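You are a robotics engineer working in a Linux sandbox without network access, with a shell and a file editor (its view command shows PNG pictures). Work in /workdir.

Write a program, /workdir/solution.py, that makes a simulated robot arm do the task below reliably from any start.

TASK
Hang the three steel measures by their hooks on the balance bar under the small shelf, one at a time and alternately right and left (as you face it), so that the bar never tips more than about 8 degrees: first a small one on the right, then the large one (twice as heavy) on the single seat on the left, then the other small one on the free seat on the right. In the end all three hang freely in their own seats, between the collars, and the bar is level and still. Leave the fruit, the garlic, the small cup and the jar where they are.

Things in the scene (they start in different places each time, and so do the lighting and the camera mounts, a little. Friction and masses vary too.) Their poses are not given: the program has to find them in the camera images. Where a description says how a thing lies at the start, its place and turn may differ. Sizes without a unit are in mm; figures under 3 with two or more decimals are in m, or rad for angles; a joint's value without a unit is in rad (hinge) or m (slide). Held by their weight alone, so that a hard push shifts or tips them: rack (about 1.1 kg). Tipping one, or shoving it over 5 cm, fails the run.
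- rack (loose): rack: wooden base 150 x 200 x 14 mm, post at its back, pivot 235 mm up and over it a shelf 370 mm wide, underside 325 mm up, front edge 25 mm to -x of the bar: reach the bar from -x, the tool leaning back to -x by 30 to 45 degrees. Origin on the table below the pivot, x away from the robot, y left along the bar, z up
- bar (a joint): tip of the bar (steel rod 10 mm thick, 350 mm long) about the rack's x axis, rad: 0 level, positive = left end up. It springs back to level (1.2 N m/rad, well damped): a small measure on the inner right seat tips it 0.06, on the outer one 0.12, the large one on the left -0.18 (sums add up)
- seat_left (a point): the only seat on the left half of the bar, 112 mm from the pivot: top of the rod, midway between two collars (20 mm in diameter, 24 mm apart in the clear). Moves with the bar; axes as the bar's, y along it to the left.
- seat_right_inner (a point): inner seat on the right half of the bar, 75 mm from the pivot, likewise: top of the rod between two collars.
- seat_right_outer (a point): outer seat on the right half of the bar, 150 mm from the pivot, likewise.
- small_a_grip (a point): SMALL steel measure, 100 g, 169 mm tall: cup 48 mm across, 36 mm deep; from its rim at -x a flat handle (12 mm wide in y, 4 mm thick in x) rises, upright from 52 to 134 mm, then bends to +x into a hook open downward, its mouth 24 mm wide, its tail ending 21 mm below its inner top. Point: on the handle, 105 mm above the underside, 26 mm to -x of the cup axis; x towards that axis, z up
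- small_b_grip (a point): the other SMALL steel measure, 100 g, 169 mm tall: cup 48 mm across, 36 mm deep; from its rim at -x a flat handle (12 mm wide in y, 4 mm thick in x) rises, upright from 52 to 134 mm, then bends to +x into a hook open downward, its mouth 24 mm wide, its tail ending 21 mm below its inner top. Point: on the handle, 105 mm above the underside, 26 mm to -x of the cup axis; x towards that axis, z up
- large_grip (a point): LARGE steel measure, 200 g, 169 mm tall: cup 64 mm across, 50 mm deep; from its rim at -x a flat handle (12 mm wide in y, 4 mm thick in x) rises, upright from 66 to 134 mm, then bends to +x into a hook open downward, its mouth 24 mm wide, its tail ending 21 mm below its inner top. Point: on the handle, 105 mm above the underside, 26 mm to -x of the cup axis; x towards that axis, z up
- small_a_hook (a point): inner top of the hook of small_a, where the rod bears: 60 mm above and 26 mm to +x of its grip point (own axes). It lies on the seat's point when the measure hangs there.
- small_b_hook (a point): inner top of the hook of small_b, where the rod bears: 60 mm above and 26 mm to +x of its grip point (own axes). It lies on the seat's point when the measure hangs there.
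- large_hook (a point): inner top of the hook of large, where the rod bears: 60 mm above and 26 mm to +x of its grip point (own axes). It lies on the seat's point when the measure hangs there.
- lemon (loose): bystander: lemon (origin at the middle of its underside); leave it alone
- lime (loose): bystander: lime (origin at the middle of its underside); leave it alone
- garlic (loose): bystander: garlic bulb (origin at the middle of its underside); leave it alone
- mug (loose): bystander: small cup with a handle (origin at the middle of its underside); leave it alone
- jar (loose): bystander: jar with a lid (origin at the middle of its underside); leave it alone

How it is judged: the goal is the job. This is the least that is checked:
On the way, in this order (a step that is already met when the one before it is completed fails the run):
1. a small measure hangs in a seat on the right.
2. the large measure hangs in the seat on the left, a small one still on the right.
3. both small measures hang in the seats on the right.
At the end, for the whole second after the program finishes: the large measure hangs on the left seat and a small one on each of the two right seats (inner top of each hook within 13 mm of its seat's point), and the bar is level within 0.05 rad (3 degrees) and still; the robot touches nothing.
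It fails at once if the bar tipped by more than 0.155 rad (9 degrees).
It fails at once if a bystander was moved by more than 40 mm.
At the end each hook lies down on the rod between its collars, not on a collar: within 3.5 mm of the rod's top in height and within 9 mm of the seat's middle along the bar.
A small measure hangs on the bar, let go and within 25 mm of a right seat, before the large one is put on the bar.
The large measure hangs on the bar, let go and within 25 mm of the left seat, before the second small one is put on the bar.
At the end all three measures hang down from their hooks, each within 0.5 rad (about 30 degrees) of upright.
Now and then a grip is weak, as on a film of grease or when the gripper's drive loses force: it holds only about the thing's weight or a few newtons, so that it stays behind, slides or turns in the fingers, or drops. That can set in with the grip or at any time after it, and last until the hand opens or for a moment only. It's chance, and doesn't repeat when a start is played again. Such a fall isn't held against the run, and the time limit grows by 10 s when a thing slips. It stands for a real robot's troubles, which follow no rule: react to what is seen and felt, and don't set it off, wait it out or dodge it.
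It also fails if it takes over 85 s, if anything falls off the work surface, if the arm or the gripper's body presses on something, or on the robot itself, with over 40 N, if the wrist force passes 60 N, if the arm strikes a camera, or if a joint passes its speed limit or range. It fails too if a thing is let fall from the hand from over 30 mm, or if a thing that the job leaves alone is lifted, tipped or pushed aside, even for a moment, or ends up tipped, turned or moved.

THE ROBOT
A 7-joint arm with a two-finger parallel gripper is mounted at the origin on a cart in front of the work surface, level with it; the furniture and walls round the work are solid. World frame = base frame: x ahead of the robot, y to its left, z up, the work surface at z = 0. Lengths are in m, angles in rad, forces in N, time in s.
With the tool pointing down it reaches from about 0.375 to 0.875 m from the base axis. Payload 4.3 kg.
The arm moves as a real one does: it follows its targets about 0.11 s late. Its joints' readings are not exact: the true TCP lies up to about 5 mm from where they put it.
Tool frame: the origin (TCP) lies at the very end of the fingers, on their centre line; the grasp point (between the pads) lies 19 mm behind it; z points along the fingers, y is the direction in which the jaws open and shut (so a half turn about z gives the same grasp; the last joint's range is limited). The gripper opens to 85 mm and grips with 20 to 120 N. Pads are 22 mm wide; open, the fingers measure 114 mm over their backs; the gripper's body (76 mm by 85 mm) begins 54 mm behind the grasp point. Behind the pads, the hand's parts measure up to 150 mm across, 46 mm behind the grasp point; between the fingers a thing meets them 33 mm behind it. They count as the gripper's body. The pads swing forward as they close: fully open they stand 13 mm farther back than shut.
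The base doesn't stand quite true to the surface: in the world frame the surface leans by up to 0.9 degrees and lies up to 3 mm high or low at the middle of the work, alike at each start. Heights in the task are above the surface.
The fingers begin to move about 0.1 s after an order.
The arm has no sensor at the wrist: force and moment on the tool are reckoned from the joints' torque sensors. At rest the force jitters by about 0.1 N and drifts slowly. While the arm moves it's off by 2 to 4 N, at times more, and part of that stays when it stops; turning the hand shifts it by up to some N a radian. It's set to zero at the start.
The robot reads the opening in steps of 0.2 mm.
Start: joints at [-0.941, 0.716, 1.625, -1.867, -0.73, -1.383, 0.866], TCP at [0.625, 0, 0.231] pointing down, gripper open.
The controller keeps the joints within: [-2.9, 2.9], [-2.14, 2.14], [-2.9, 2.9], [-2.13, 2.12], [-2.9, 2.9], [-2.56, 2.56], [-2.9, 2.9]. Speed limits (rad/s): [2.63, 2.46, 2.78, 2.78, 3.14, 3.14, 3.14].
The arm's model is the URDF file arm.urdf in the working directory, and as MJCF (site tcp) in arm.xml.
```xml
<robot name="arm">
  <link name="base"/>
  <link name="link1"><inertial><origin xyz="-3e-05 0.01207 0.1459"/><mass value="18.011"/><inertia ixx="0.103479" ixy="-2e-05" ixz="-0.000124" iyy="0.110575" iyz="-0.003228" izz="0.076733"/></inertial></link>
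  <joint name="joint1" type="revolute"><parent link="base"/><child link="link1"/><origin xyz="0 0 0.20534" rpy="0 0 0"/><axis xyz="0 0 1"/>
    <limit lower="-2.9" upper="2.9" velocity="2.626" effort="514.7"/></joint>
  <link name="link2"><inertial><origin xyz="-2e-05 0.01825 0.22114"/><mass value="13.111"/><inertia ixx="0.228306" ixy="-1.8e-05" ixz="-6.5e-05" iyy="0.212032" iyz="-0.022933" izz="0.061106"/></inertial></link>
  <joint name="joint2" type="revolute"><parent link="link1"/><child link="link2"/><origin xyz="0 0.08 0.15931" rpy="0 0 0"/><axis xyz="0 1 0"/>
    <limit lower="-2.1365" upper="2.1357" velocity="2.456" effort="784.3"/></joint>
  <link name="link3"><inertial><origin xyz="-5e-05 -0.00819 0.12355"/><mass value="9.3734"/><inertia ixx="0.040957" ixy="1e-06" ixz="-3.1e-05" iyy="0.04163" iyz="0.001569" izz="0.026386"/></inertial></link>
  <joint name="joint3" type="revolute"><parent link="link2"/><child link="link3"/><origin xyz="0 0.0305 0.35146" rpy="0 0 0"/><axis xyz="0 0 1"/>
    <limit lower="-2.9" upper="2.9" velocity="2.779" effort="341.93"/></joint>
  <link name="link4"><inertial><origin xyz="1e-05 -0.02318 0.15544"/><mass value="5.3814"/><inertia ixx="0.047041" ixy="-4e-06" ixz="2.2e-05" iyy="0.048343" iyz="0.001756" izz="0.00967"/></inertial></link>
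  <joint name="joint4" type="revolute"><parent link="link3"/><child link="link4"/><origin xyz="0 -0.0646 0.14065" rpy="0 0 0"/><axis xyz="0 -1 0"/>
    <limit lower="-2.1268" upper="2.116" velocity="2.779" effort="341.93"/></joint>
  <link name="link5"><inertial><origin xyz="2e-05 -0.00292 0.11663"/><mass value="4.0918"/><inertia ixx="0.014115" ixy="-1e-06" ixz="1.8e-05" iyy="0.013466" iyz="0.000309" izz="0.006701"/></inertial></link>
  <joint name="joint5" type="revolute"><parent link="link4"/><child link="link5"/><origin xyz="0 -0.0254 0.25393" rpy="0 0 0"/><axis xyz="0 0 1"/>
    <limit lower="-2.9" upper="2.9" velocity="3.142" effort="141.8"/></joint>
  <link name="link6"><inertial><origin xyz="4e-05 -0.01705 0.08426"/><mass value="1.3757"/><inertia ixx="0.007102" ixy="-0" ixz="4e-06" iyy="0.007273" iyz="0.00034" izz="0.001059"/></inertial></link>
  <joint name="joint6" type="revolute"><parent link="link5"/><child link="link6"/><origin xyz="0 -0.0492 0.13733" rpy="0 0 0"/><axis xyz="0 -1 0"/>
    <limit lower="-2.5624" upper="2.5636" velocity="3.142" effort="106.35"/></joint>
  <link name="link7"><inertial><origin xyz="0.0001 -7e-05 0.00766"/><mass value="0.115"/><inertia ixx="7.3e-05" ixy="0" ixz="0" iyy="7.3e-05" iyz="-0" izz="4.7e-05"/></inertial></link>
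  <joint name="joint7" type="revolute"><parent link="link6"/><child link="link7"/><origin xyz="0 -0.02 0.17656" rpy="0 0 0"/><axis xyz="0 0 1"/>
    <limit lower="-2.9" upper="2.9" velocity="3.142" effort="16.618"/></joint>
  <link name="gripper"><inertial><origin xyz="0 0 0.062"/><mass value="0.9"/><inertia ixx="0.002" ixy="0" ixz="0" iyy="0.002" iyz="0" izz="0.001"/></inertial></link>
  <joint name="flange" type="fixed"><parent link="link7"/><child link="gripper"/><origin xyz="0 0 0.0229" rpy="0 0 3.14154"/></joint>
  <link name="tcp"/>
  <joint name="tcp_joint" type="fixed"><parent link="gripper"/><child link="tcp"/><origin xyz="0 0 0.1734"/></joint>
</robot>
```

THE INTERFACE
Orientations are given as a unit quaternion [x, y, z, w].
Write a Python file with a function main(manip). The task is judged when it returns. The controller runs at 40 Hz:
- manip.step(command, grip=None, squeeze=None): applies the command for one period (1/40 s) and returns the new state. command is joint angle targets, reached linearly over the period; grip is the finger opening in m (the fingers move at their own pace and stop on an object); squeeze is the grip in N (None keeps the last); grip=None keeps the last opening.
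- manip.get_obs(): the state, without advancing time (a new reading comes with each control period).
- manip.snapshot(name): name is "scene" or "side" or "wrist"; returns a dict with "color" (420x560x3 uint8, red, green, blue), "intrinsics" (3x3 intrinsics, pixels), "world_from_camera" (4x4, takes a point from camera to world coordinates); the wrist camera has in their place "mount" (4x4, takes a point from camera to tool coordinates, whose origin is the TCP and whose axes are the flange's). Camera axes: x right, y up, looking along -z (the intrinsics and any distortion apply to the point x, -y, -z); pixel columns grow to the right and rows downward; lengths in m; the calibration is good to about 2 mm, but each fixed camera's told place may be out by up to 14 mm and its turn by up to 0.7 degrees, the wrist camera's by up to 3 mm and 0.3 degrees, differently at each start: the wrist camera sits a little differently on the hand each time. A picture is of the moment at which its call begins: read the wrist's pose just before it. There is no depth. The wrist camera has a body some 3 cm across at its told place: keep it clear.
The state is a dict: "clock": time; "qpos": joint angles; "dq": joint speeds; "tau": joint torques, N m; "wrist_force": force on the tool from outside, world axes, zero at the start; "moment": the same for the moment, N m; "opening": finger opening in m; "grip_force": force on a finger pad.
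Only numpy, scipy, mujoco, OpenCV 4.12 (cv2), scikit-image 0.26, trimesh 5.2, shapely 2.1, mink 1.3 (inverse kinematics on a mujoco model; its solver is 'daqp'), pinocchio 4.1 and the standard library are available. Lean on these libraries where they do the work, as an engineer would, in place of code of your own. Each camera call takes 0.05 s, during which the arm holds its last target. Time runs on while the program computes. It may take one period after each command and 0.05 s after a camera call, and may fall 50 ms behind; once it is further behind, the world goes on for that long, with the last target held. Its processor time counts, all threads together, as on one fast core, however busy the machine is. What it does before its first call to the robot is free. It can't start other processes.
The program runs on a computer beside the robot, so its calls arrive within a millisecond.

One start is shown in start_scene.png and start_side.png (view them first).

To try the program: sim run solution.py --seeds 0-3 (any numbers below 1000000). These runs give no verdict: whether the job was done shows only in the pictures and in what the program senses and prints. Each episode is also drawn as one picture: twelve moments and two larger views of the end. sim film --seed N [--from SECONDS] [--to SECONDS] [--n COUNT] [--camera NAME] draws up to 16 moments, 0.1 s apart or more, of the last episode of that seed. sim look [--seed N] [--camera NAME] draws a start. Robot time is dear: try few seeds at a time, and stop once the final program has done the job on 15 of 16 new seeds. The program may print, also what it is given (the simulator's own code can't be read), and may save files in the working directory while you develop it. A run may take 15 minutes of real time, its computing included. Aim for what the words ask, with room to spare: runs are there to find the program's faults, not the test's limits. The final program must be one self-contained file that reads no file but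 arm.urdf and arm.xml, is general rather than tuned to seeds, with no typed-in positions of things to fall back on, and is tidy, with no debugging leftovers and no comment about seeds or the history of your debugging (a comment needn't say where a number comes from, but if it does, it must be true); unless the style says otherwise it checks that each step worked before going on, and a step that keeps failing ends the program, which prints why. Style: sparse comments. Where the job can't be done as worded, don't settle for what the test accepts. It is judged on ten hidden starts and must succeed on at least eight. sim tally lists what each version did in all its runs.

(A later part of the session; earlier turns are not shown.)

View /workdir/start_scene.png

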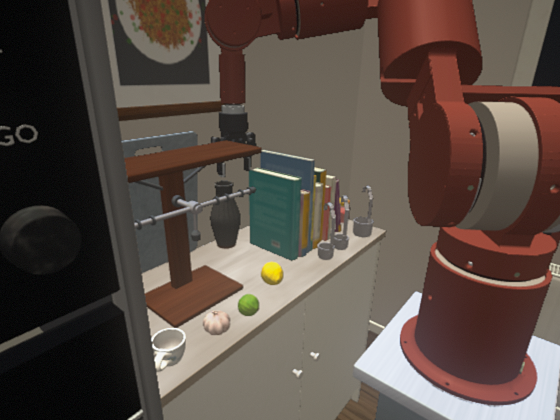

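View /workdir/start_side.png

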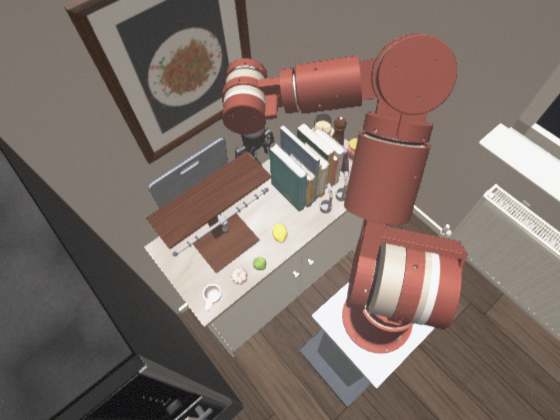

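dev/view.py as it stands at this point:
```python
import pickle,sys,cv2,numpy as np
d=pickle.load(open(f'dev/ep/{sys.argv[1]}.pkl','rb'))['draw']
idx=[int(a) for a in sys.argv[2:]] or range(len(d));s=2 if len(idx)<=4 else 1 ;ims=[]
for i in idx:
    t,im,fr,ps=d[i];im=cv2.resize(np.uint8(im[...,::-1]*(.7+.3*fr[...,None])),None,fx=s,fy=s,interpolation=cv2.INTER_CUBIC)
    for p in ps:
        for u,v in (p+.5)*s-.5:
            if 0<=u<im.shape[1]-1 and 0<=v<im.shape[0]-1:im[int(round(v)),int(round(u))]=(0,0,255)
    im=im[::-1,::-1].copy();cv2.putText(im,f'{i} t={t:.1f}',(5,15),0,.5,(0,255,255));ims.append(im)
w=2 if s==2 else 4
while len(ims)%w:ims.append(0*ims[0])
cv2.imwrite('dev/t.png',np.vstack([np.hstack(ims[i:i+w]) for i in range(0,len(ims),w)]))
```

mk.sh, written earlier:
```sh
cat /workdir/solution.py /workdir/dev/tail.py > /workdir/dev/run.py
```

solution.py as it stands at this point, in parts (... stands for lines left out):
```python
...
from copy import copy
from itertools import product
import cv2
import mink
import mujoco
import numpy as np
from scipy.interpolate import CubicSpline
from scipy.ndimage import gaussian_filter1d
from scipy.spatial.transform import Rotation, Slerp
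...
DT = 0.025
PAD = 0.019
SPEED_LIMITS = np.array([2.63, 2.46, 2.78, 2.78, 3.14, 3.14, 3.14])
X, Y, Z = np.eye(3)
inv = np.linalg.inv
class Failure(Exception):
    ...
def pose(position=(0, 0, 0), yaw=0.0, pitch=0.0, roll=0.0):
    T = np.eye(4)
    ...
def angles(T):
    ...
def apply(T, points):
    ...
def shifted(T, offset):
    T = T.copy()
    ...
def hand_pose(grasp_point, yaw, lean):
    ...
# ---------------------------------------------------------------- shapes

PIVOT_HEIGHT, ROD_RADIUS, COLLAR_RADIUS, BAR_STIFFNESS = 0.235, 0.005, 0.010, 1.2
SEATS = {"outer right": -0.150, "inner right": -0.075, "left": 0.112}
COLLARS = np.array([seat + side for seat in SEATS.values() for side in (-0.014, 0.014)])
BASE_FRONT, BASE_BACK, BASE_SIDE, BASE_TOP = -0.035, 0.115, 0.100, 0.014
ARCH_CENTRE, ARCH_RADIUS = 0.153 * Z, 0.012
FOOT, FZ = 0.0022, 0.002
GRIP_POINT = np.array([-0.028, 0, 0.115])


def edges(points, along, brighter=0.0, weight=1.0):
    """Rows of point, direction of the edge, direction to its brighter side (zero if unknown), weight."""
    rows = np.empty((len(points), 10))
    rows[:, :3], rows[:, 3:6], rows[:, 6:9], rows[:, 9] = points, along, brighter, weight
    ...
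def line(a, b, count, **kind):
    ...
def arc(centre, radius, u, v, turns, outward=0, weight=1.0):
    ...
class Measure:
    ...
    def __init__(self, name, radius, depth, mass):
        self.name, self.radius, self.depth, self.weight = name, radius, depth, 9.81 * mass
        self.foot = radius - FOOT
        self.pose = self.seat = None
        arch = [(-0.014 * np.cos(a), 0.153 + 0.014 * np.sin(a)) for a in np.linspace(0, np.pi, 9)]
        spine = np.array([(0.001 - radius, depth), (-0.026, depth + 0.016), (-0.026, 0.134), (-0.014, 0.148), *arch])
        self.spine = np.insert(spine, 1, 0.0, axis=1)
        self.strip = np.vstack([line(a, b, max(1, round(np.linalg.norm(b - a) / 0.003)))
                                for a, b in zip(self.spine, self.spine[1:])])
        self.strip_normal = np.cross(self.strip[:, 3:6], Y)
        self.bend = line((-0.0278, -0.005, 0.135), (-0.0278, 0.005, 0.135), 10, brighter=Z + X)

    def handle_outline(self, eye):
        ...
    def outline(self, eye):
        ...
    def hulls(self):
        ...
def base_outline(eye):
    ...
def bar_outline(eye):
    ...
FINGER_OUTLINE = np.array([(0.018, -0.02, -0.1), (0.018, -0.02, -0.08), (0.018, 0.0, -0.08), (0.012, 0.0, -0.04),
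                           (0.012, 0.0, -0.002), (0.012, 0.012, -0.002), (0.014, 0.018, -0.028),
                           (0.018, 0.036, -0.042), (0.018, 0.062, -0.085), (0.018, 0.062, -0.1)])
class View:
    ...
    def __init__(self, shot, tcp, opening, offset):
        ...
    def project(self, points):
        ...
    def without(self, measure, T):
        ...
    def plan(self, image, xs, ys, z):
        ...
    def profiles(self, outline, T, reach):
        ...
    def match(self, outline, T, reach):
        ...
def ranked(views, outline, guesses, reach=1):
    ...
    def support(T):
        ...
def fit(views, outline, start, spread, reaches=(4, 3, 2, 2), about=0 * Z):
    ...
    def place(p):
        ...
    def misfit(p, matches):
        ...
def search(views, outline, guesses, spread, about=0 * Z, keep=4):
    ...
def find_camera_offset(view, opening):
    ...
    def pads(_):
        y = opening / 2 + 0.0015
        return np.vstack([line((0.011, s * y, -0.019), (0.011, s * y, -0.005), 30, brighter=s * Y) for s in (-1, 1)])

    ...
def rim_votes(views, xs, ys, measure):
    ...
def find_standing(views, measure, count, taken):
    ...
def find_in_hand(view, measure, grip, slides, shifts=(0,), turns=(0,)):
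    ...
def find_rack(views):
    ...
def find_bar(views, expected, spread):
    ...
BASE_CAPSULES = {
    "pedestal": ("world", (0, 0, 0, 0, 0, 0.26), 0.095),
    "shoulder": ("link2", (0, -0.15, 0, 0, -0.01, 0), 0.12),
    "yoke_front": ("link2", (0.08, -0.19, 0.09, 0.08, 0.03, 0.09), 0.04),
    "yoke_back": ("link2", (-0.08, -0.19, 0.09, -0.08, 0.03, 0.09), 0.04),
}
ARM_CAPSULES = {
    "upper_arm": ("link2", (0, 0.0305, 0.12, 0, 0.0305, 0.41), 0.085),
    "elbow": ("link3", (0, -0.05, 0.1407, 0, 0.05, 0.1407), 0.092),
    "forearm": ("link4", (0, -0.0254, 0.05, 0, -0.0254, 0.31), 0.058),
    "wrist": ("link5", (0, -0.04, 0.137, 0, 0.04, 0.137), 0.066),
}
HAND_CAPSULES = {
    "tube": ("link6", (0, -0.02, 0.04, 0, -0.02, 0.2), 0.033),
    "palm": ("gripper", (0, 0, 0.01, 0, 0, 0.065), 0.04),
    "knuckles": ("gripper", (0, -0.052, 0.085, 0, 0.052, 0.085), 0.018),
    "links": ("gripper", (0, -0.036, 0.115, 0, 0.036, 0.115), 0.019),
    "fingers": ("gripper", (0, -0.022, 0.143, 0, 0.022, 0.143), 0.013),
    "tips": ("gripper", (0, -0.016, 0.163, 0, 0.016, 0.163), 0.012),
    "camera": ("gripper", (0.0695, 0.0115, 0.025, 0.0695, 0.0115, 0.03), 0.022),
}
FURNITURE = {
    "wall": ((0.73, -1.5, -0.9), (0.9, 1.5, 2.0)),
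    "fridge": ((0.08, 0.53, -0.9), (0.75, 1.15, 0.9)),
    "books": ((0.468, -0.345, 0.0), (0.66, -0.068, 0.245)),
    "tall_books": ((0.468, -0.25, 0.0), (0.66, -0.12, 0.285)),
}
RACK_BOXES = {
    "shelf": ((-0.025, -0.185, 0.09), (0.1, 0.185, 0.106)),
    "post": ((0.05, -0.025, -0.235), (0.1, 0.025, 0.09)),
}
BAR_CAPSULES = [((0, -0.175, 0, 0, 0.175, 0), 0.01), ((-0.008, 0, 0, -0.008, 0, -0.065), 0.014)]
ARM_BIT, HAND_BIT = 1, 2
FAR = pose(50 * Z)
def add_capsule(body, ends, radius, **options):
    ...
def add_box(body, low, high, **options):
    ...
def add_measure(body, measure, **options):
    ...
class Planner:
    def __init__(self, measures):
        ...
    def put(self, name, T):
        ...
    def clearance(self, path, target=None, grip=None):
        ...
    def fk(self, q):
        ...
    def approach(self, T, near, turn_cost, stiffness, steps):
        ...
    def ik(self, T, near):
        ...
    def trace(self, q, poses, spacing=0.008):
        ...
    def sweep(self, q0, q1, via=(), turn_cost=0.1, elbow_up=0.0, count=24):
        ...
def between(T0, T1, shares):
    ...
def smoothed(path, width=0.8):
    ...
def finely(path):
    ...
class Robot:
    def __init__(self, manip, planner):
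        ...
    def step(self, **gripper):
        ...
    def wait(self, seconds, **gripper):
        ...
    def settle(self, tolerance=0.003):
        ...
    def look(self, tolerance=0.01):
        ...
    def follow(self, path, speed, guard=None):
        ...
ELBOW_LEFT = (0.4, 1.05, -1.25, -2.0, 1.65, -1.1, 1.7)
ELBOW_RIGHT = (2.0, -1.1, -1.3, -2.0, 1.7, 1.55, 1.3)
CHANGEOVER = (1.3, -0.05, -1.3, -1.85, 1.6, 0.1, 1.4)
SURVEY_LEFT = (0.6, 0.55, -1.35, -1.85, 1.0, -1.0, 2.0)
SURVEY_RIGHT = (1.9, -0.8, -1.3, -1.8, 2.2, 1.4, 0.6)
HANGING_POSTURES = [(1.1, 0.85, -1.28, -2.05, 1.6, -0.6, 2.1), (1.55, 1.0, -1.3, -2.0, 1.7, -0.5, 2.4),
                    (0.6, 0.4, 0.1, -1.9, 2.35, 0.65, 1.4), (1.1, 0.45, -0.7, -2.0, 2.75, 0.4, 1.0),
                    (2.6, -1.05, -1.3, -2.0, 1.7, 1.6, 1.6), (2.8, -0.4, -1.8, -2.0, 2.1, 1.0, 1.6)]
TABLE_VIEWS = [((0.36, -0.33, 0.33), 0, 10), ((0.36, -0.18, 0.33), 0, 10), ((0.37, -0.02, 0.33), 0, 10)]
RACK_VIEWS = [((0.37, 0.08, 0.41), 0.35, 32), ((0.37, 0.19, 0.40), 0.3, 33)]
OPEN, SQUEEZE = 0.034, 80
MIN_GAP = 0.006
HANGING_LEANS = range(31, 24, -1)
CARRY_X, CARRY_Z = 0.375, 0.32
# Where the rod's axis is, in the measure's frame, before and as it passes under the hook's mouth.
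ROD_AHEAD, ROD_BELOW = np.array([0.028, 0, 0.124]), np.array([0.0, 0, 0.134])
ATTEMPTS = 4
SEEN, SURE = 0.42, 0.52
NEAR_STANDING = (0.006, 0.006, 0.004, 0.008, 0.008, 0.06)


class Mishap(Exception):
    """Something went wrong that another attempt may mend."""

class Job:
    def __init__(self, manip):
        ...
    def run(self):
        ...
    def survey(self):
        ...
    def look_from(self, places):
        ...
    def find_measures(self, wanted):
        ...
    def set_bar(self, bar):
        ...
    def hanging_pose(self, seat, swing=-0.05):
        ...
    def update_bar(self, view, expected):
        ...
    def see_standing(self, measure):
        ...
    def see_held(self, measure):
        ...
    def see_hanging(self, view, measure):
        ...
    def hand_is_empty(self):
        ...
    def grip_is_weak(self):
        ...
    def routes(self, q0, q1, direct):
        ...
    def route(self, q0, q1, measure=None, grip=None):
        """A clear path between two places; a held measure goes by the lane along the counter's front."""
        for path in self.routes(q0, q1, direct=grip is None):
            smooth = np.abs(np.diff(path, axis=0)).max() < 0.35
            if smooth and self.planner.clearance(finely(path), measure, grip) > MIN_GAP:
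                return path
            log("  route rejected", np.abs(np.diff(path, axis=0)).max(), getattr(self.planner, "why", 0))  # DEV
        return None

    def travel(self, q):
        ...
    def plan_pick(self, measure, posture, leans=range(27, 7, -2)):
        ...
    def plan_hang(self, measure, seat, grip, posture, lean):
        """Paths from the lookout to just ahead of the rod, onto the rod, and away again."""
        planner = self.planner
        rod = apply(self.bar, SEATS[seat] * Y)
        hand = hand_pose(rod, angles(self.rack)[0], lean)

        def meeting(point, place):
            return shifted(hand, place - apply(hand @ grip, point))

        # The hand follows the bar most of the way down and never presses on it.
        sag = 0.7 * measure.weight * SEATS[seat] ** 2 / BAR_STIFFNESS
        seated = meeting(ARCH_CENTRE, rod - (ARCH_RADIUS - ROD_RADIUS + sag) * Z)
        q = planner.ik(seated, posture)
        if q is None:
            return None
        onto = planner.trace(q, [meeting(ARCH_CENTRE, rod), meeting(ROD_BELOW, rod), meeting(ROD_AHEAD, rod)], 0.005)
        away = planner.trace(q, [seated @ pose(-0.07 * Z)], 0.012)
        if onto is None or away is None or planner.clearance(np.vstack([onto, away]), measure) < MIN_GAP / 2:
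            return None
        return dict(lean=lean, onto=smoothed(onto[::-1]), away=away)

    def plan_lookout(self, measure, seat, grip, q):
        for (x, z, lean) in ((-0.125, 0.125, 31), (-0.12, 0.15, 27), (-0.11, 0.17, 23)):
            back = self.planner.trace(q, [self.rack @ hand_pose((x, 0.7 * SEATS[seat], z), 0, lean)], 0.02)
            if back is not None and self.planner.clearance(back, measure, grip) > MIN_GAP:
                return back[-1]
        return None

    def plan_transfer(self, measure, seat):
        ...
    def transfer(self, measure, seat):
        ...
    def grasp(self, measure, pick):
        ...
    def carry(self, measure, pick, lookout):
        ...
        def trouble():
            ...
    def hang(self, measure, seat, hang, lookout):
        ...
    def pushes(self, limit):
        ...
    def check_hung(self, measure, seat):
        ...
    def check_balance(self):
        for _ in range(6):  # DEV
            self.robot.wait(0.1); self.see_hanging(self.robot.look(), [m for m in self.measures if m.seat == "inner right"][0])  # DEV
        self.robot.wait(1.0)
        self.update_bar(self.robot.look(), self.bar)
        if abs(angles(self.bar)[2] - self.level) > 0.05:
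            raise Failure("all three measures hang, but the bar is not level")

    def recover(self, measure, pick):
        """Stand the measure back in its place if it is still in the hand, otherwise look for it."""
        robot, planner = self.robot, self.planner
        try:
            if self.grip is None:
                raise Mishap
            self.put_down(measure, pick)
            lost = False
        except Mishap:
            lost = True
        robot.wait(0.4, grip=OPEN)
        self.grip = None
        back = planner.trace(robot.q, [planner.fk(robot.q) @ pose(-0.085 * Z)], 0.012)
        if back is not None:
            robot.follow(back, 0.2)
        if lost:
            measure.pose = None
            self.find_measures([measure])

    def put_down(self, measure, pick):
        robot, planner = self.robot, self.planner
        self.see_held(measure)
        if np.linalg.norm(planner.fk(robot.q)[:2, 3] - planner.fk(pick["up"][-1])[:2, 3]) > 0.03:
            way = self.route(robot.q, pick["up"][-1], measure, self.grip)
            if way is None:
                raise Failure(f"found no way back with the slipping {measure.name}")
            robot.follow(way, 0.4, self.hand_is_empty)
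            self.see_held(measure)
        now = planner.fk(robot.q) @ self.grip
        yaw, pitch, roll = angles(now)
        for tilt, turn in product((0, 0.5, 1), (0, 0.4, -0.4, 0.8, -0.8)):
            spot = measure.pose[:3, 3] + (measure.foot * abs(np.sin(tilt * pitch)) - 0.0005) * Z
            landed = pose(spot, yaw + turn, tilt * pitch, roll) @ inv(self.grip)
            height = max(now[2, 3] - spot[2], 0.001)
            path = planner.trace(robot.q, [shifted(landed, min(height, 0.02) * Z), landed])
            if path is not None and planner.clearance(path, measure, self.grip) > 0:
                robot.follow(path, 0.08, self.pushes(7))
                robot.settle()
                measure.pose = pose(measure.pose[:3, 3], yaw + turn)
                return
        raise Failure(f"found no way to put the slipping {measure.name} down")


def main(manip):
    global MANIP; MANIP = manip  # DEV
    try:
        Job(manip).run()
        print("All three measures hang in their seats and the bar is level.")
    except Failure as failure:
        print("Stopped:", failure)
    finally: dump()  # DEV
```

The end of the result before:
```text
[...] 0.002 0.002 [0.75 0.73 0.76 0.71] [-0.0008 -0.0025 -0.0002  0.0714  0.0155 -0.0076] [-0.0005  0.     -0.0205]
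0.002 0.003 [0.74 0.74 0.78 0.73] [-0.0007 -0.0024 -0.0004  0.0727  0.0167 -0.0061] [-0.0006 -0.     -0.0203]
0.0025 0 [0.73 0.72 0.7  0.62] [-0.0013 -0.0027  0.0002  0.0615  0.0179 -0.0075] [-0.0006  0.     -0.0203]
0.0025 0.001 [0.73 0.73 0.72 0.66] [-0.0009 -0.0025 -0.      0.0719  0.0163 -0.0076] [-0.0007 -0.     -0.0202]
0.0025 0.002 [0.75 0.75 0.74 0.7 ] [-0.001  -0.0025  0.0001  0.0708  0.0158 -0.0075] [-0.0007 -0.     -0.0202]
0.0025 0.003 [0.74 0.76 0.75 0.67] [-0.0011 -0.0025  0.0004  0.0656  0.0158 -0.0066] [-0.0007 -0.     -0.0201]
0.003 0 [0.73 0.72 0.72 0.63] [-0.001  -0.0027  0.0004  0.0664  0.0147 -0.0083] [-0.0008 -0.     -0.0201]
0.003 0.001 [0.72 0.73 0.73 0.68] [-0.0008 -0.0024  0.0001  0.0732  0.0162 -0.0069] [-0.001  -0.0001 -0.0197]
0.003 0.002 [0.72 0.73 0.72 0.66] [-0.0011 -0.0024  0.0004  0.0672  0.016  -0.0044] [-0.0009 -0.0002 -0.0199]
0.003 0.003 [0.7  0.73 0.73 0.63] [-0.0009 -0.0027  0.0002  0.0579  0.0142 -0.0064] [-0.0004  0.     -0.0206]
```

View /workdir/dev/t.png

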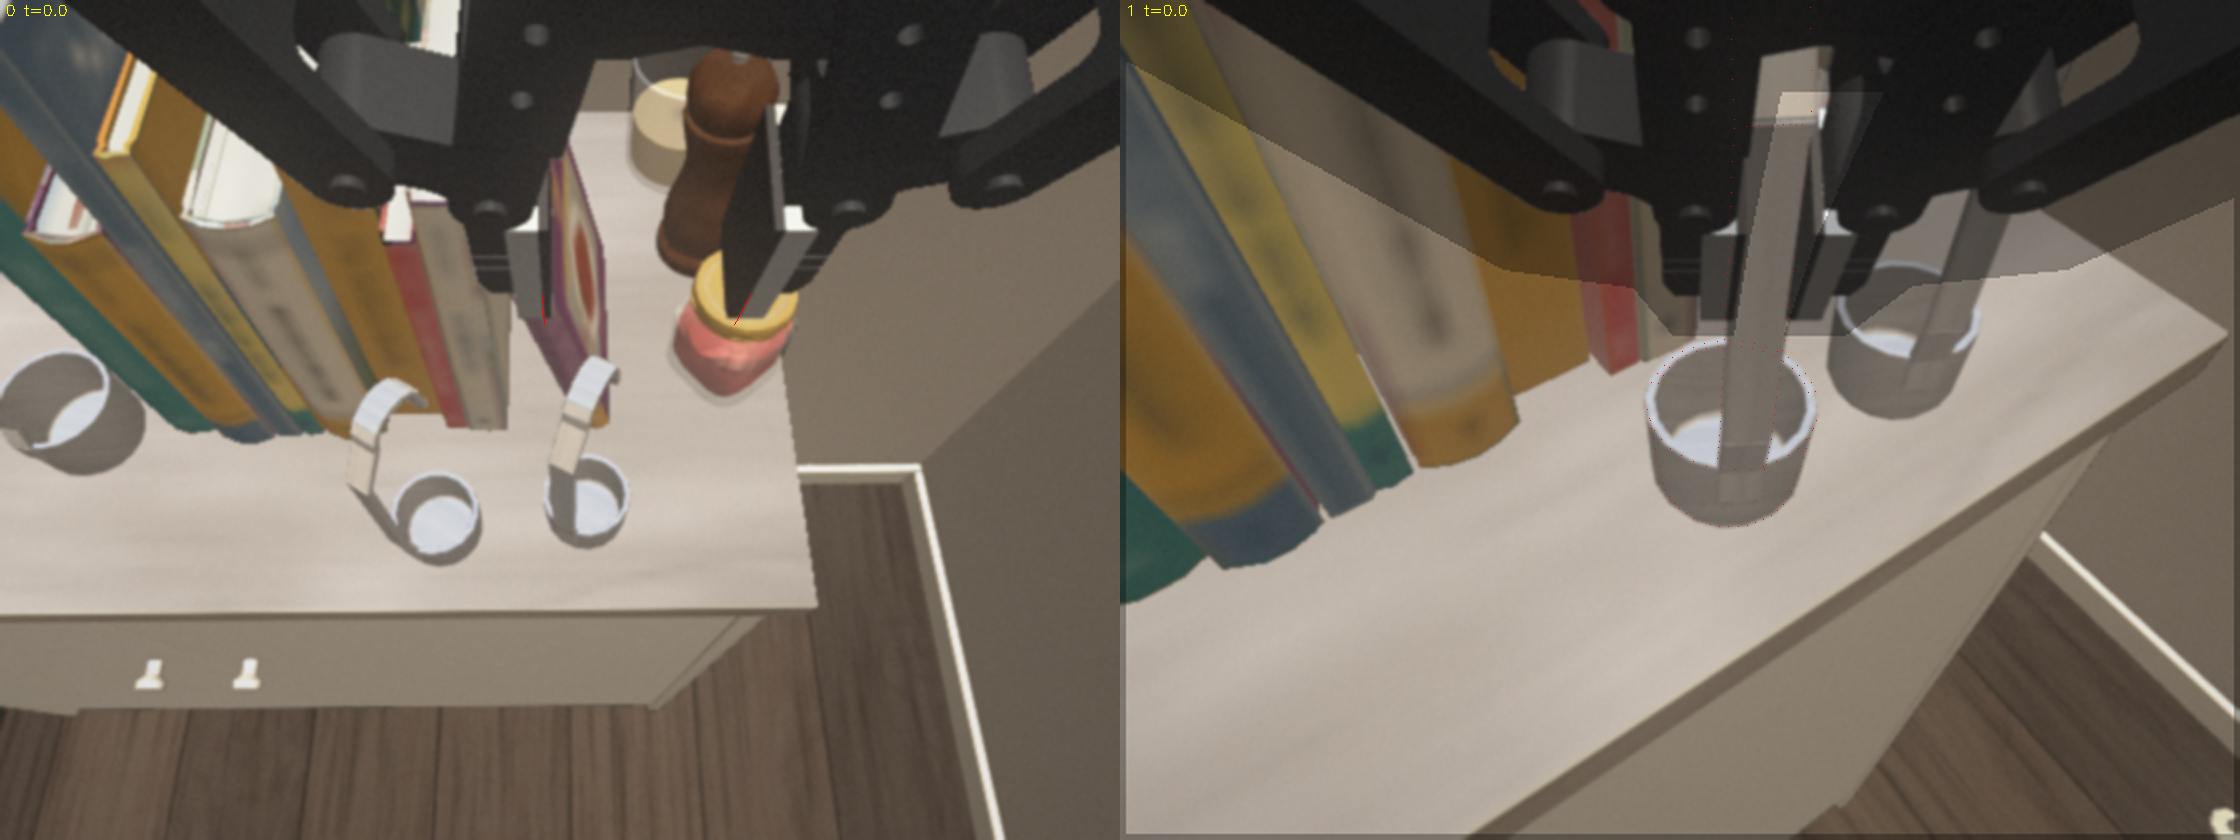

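```bash
cd /workdir; python - <<'E'
s=open('solution.py').read()
def rep(a,b,n=1):
    global s
    assert s.count(a)>=1,a
    s=s.replace(a,b)
def block(a,b,new):
    global s
    i=s.index(a);j=s.index(b,i);s=s[:i]+new+s[j:]
rep("FOOT, FZ = 0.0022, 0.002\n","");rep("radius - FOOT","radius - 0.002");rep("FZ * Z","0.003 * Z")
rep("s * y, -0.019), (0.011, s * y, -0.005)","s * y, -0.036), (0.011, s * y, -0.016)")
rep("""        hand = hand_pose(rod, angles(self.rack)[0], lean)
""","""        twist = angles(hand_pose(rod, 0, lean) @ grip)[0]
        hand = hand_pose(rod, angles(self.rack)[0] - twist, lean)
""")
rep("""        for path in self.routes(q0, q1, direct=grip is None):
""","""        needed = min(MIN_GAP, self.planner.clearance([q0, q1], measure, grip) - 0.001)
        for path in self.routes(q0, q1, direct=grip is None):
""")
rep("measure, grip) > MIN_GAP:\n                return path","measure, grip) > needed:\n                return path")
block("    def recover(","def main(",'''    def recover(self, measure, pick):
        """Stand the measure back in its place if it is still in the hand, otherwise look for it."""
        robot, planner = self.robot, self.planner
        robot.wait(0.15)
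        if self.grip is not None and not self.hand_is_empty():
            self.put_down(measure, pick)
        lost = self.grip is None or self.hand_is_empty()
        robot.wait(0.4, grip=OPEN)
        self.grip = None
        back = planner.trace(robot.q, [planner.fk(robot.q) @ pose(-0.085 * Z)], 0.012)
        if back is not None:
            robot.follow(back, 0.2)
        if lost:
            measure.pose = None
            self.find_measures([measure])

    def put_down(self, measure, pick):
        robot, planner = self.robot, self.planner

        def doubt():
            try:
                self.see_held(measure)
                return 0.005
            except Mishap:
                return 0.05

        creep = doubt()
        if np.linalg.norm(planner.fk(robot.q)[:2, 3] - planner.fk(pick["up"][-1])[:2, 3]) > 0.03:
            way = self.route(robot.q, pick["up"][-1], measure, self.grip)
            if way is None:
                raise Failure(f"found no way back with the slipping {measure.name}")
            robot.follow(way, 0.4, self.hand_is_empty)
            creep = doubt()
        if self.hand_is_empty():
            return
        now = planner.fk(robot.q) @ self.grip
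        yaw, pitch, roll = angles(now)
        if now[2, 3] - measure.pose[2, 3] < measure.foot * abs(np.sin(pitch)) + 0.004:
            return
        for tilt, turn in product((0, 0.5, 1), (0, 0.4, -0.4, 0.8, -0.8)):
            # The arm is stiff: it stops just short of the counter and lets go.
            spot = measure.pose[:3, 3] + (measure.foot * abs(np.sin(tilt * pitch)) + 0.002) * Z
            landed = pose(spot, yaw + turn, tilt * pitch, roll) @ inv(self.grip)
            near = planner.trace(robot.q, [shifted(landed, np.clip(now[2, 3] - spot[2], 0, creep) * Z)])
            last = None if near is None else planner.trace(near[-1], [landed])
            if last is not None and planner.clearance(near, measure, self.grip) > -0.002:
                robot.follow(near, 0.15)
                robot.settle()
                if not robot.follow(last, 0.012, self.pushes(5)):
                    robot.q = np.array(robot.state["qpos"])
                robot.settle()
                measure.pose = pose(measure.pose[:3, 3], yaw + turn)
                return
        raise Failure(f"found no way to put the slipping {measure.name} down")


''')
rep("SEEN, SURE = 0.42, 0.52","SEEN, SURE = 0.42, 0.55")
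open('solution.py','w').write(s)
E
sh dev/mk.sh; sim run dev/run.py --seeds 15
```

```text
seed 15: ran (48.41 s, 0.78 s of it while the program computed)
  peaks (forces smoothed over 0.04 s; joint_speed as a share of its limit): {'wrist_N': 17.16, 'joint_speed': 0.59}
  printed:
      4.5 pads [ 0.0007 -0.0029  0.      0.0001 -0.0001  0.0001] 1.0
      6.8 standing large measure [ 0.4725 -0.0221  0.0059 -0.2174] 0.72 0.27 0.16
      7.0 standing small measure 1 [ 0.4095 -0.2436  0.007  -0.5612] 0.75 0.29 [ 0.4197 -0.3264  0.0082 -0.4767] 0.78 0.24
      8.9 base [ 0.5054  0.231   0.001  -0.0253  0.0047  0.0014] 0.8486842105263158
      9.0 bar [ 0.5048  0.2298  0.2425 -0.0231  0.0046  0.0199] 0.7631578947368421 rel [-0.0016 -0.0008  0.2414  0.0022 -0.      0.0184]
      9.1 plan small measure 2 pick 23 0 [ 0.2177  1.1392 -1.2606 -2.0837  1.7662 -0.9882  1.7358] hang 31 [ 1.0308  0.8995 -1.1594 -2.0552  1.6569 -0.6229  2.0162] look [ 1.5645  0.9828 -1.7767 -1.9696  1.2057 -1.0257  2.6383]
      9.1   route rejected 0.06023872951443576 (-0.0019, ['elbow', 'fridge'])
     10.9 pregrasp [ 0.4108 -0.2443  0.0059 -0.5656 -0.0074 -0.0025] 0.78 rel [ 0.0014  0.0001 -0.0012 -0.0044  0.0006  0.0014]
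     12.4 in hand 11 [-0.0003 -0.0011  0.0002  0.0145  0.0086 -0.0077] hook [0.001  0.0001 0.0002] 0.74
     13.1 in hand 1 [-0.     -0.     -0.0003  0.003   0.003  -0.001 ] hook [ 0.0004  0.0001 -0.0003] 0.73
     15.1 in hand 1 [-0.0001  0.0001 -0.0002  0.0012  0.0022  0.0006] hook [ 0.0002 -0.     -0.0002] 0.7
     15.1 bar [ 0.5036  0.2304  0.2423 -0.0234  0.0046  0.0165] 0.87 rel [-0.0013  0.0006 -0.0002 -0.0003 -0.     -0.0034]
     16.4 in hand 1 [ 0.0002 -0.     -0.0001  0.0001  0.      0.0001] hook [ 0.0002 -0.0001 -0.0001] 0.71
     19.9 bar [ 0.5035  0.2305  0.2423 -0.0243  0.0047  0.1285] 0.78 rel [-0.0001  0.0001 -0.     -0.0009 -0.     -0.0106]
     19.9 hung outer right [-0.0007 -0.0047 -0.0005] [-0.0642 -0.0315  0.0342] 0.82
     19.9 plan large measure pick 25 0.012 [ 2.4541 -1.1408 -1.3279 -2.0968  1.6258  1.6032  1.6707] hang 31 [ 0.6228  0.4043  0.1145 -1.9245  2.3074  0.5547  1.4097] look [ 0.6259  0.0001  0.1728 -1.9759  2.6151  0.8503  1.1123]
     22.8 pregrasp [ 0.4675 -0.0228  0.0013 -0.2378 -0.0011 -0.0083] 0.79 rel [-0.0048 -0.0018 -0.0046 -0.0204  0.0006 -0.0009]
     24.5 in hand 11 [ 0.0007 -0.0004 -0.0012  0.0126  0.0053 -0.0103] hook [ 0.0015  0.0012 -0.0012] 0.7
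     25.1 in hand 1 [-0.0001 -0.     -0.0008  0.0032  0.0064 -0.0006] hook [ 0.0009  0.0001 -0.0008] 0.72
     27.6 in hand 1 [-0.0001  0.0001 -0.0004  0.0013  0.004   0.0006] hook [ 0.0005 -0.     -0.0004] 0.69
     27.6 bar [ 0.5036  0.2307  0.2439 -0.0268  0.0051  0.1266] 0.93 rel [ 0.0001  0.0004  0.0015 -0.0026 -0.     -0.0019]
     28.8 in hand 1 [ 0.0002  0.     -0.0003  0.001   0.0012  0.0006] hook [ 0.0004 -0.0001 -0.0003] 0.7
     32.6 bar [ 0.5037  0.23    0.2434 -0.0282  0.005  -0.0431] 0.81 rel [ 0.0002 -0.0006 -0.0005 -0.0014  0.      0.0135]
     32.6 hung left [ 0.0006 -0.0013 -0.0016] [-0.0138 -0.0116 -0.0313] 0.79
     32.7 plan small measure 1 pick 27 0 [-0.0591  1.1303 -1.2128 -1.9985  1.8208 -1.0782  1.4541] hang 31 [ 1.2755  0.98   -1.2295 -1.9764  1.4906 -0.616   2.4254] look [ 1.6751  1.0143 -1.7337 -1.9111  1.1414 -1.001   2.855 ]
     35.8 pregrasp [ 0.4204 -0.3283  0.0066 -0.4805 -0.0061 -0.0057] 0.81 rel [ 0.0015 -0.0013 -0.0016 -0.0038  0.0019 -0.0039]
     37.4 in hand 11 [-0.0007 -0.0007  0.0002  0.0175  0.0103 -0.0064] hook [0.0009 0.0003 0.0002] 0.76
     38.0 in hand 1 [-0.0001  0.0001 -0.0001  0.0022  0.0021  0.0002] hook [ 0.0002  0.0001 -0.0001] 0.76
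     40.4 in hand 1 [-0.0001  0.0001 -0.      0.0035  0.0007 -0.0002] hook [ 0.      0.0001 -0.    ] 0.74
     40.4 bar [ 0.503   0.2307  0.2427 -0.0258  0.0051 -0.0374] 0.84 rel [-0.0008  0.0006 -0.0007  0.0025 -0.      0.0056]
     41.5 in hand 1 [ 0.     -0.     -0.      0.0003  0.0003 -0.0003] hook [ 0.  0. -0.] 0.74
     44.8 bar [ 0.5033  0.2312  0.2438 -0.0228  0.0051 -0.0022] 0.66 rel [ 0.0003  0.0005  0.0011  0.0029  0.0001 -0.0262]
     44.8 hung inner right [-0.0005 -0.0012 -0.003 ] [-0.0269 -0.0197  0.0133] 0.76
     45.0 hung inner right [-0.0004 -0.0013 -0.003 ] [-0.0242 -0.0066  0.0105] 0.78
     45.1 hung inner right [-0.0008 -0.0013 -0.0032] [-0.028  -0.0264  0.0133] 0.78
     45.3 hung inner right [-0.0005 -0.0013 -0.003 ] [-0.0259 -0.0343  0.0119] 0.78
     45.5 hung inner right [-0.0008 -0.0012 -0.003 ] [-0.0247 -0.0222  0.0119] 0.8
     45.7 hung inner right [-0.0006 -0.0012 -0.003 ] [-0.0205 -0.0101  0.0101] 0.79
     45.8 hung inner right [-0.0006 -0.0012 -0.0029] [-0.0251 -0.0213  0.0139] 0.78
     46.9 bar [ 0.5027  0.2308  0.2427 -0.0244  0.0051  0.0111] 0.8 rel [-0.0006 -0.0004 -0.0011 -0.0016  0.      0.0134]
    All three measures hang in their seats and the bar is level.
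     46.9 end
    low force []
    saved 2
seed 15 drawn, picture: /workdir/pics/film_9_15.png
1 run
```

View /workdir/pics/film_9_15.png

```bash
cd /workdir; python - <<'E'
import pickle,numpy as np
d=pickle.load(open('dev/ep/2.pkl','rb'));tr=d['trace']
F=np.array([s['wrist_force'] for _,s in tr]);t=np.array([s['clock'] for _,s in tr])
from scipy.ndimage import median_filter
dv=np.linalg.norm(F-median_filter(F,(41,1)),axis=1)
for i in np.where(dv>4.5)[0]:print(round(t[i],2),F[i].round(1),round(tr[i][1]['opening'],4))
print([(i,round(x[0],1)) for i,x in enumerate(d['draw'])])
E
python dev/view.py 2 10 15 23 25
```

View /workdir/dev/t.png

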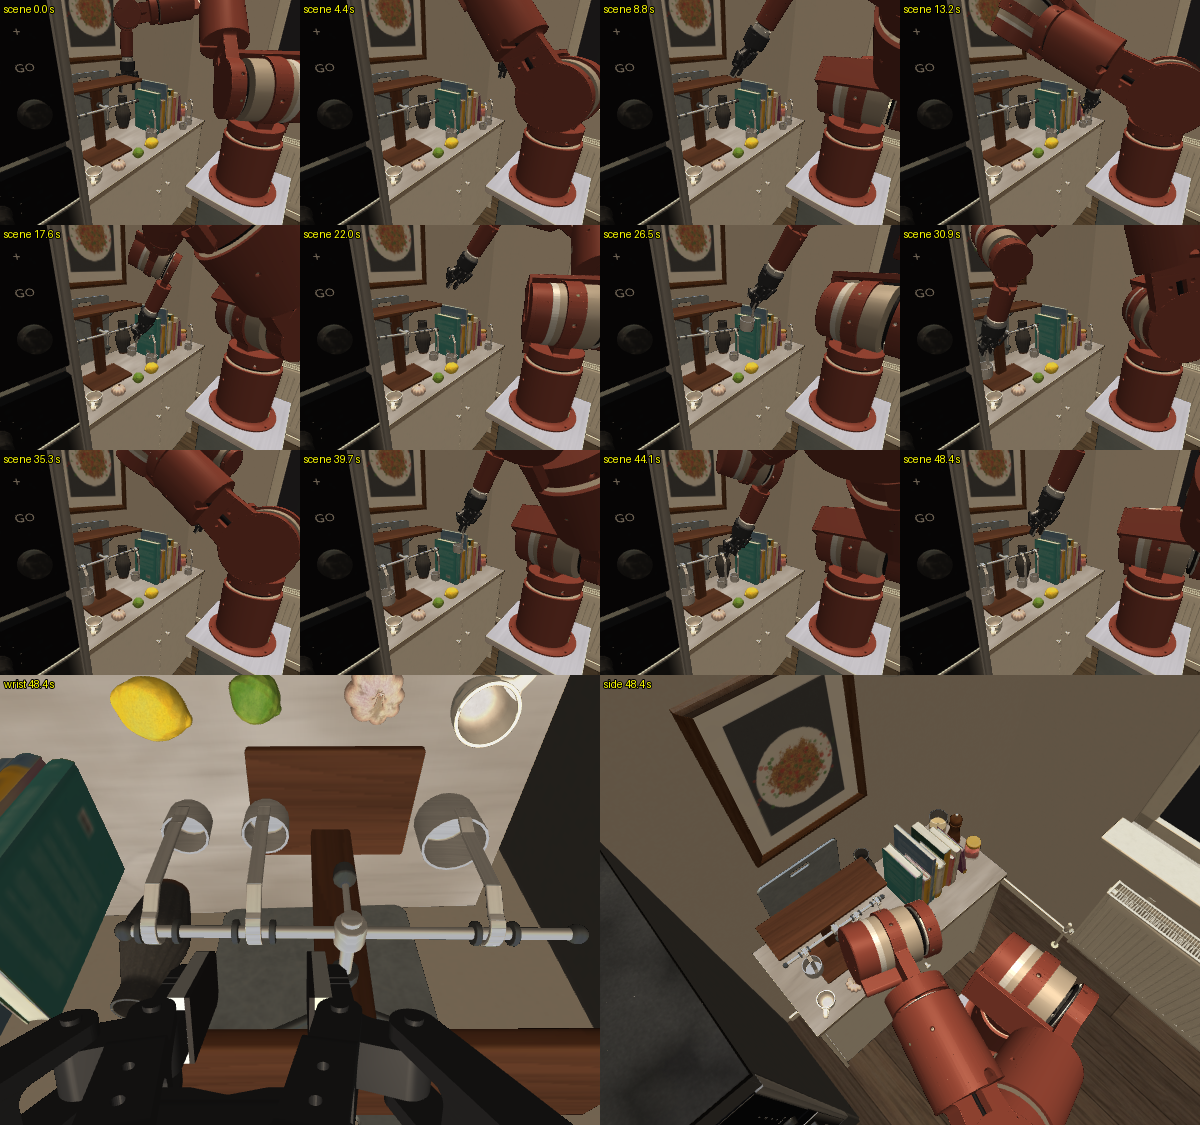

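```text
5.92 [-2.9 -6.9  0.5] 0.034
8.18 [-1.6 -6.8  2.5] 0.034
8.2 [-0.8 -6.3  2.7] 0.034
12.3 [-4.5 -0.2 15.8] 0.0104
12.32 [-4.5 -0.5 14.4] 0.0104
12.35 [-4.5 -0.6 13.6] 0.0104
12.38 [-4.5 -0.4 13.9] 0.0104
12.4 [-4.6 -0.4 14. ] 0.0104
12.48 [-4.4 -0.5 13.9] 0.0104
12.5 [-4.4 -0.3 13.9] 0.0104
12.52 [-4.5 -0.4 13.9] 0.0104
12.55 [-4.5 -0.5 13.8] 0.0104
12.58 [-4.5 -0.4 14. ] 0.0104
12.6 [-4.5 -0.5 13.8] 0.0104
12.62 [-4.5 -0.6 13.3] 0.0104
12.65 [-4.2 -1.3  8.9] 0.0102
24.37 [-8.7 -0.2 21.2] 0.0102
24.39 [-9.  -0.1 22.7] 0.0099
24.42 [-7.8 -0.7 18.8] 0.0099
24.44 [-7.4 -0.9 17.7] 0.0099
24.47 [-7.2 -1.1 16.7] 0.0099
24.54 [-7.2 -1.2 16.2] 0.0099
24.57 [-7.3 -1.1 16.2] 0.0099
24.59 [-7.2 -1.2 16.1] 0.0099
24.62 [-7.2 -1.2 16. ] 0.0099
24.64 [-7.2 -1.2 16.1] 0.0099
24.67 [-7.2 -1.2 16. ] 0.0099
24.69 [-6.5 -1.1 14.3] 0.0099
24.72 [-5.8 -1.7 10. ] 0.0099
33.16 [-5.3  2.4  2.4] 0.034
37.21 [-4.6 -0.1 10.4] 0.0104
37.23 [-4.7 -0.5  8.8] 0.0104
37.26 [-4.4 -0.7  8.3] 0.0104
37.28 [-4.5 -0.5  8.5] 0.0104
37.31 [-4.5 -0.7  8.5] 0.0104
37.38 [-4.4 -0.6  8.5] 0.0104
37.41 [-4.5 -0.5  8.6] 0.0104
37.43 [-4.4 -0.5  8.5] 0.0104
37.46 [-4.4 -0.5  8.5] 0.0104
37.48 [-4.5 -0.5  8.4] 0.0104
37.51 [-4.3 -0.5  8.5] 0.0104
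37.53 [-4.3 -0.5  8.5] 0.0104
37.56 [-4.3 -0.5  8.1] 0.0104
[(0, 4.5), (1, 9.0), (2, 9.0), (3, 10.9), (4, 12.4), (5, 13.1), (6, 15.1), (7, 15.1), (8, 16.4), (9, 19.9), (10, 19.9), (11, 22.8), (12, 24.5), (13, 25.1), (14, 27.6), (15, 27.6), (16, 28.8), (17, 32.6), (18, 32.6), (19, 35.8), (20, 37.4), (21, 38.0), (22, 40.4), (23, 40.4), (24, 41.5), (25, 44.8), (26, 44.8), (27, 45.0), (28, 45.1), (29, 45.3), (30, 45.5), (31, 45.7), (32, 45.8), (33, 46.9)]
```

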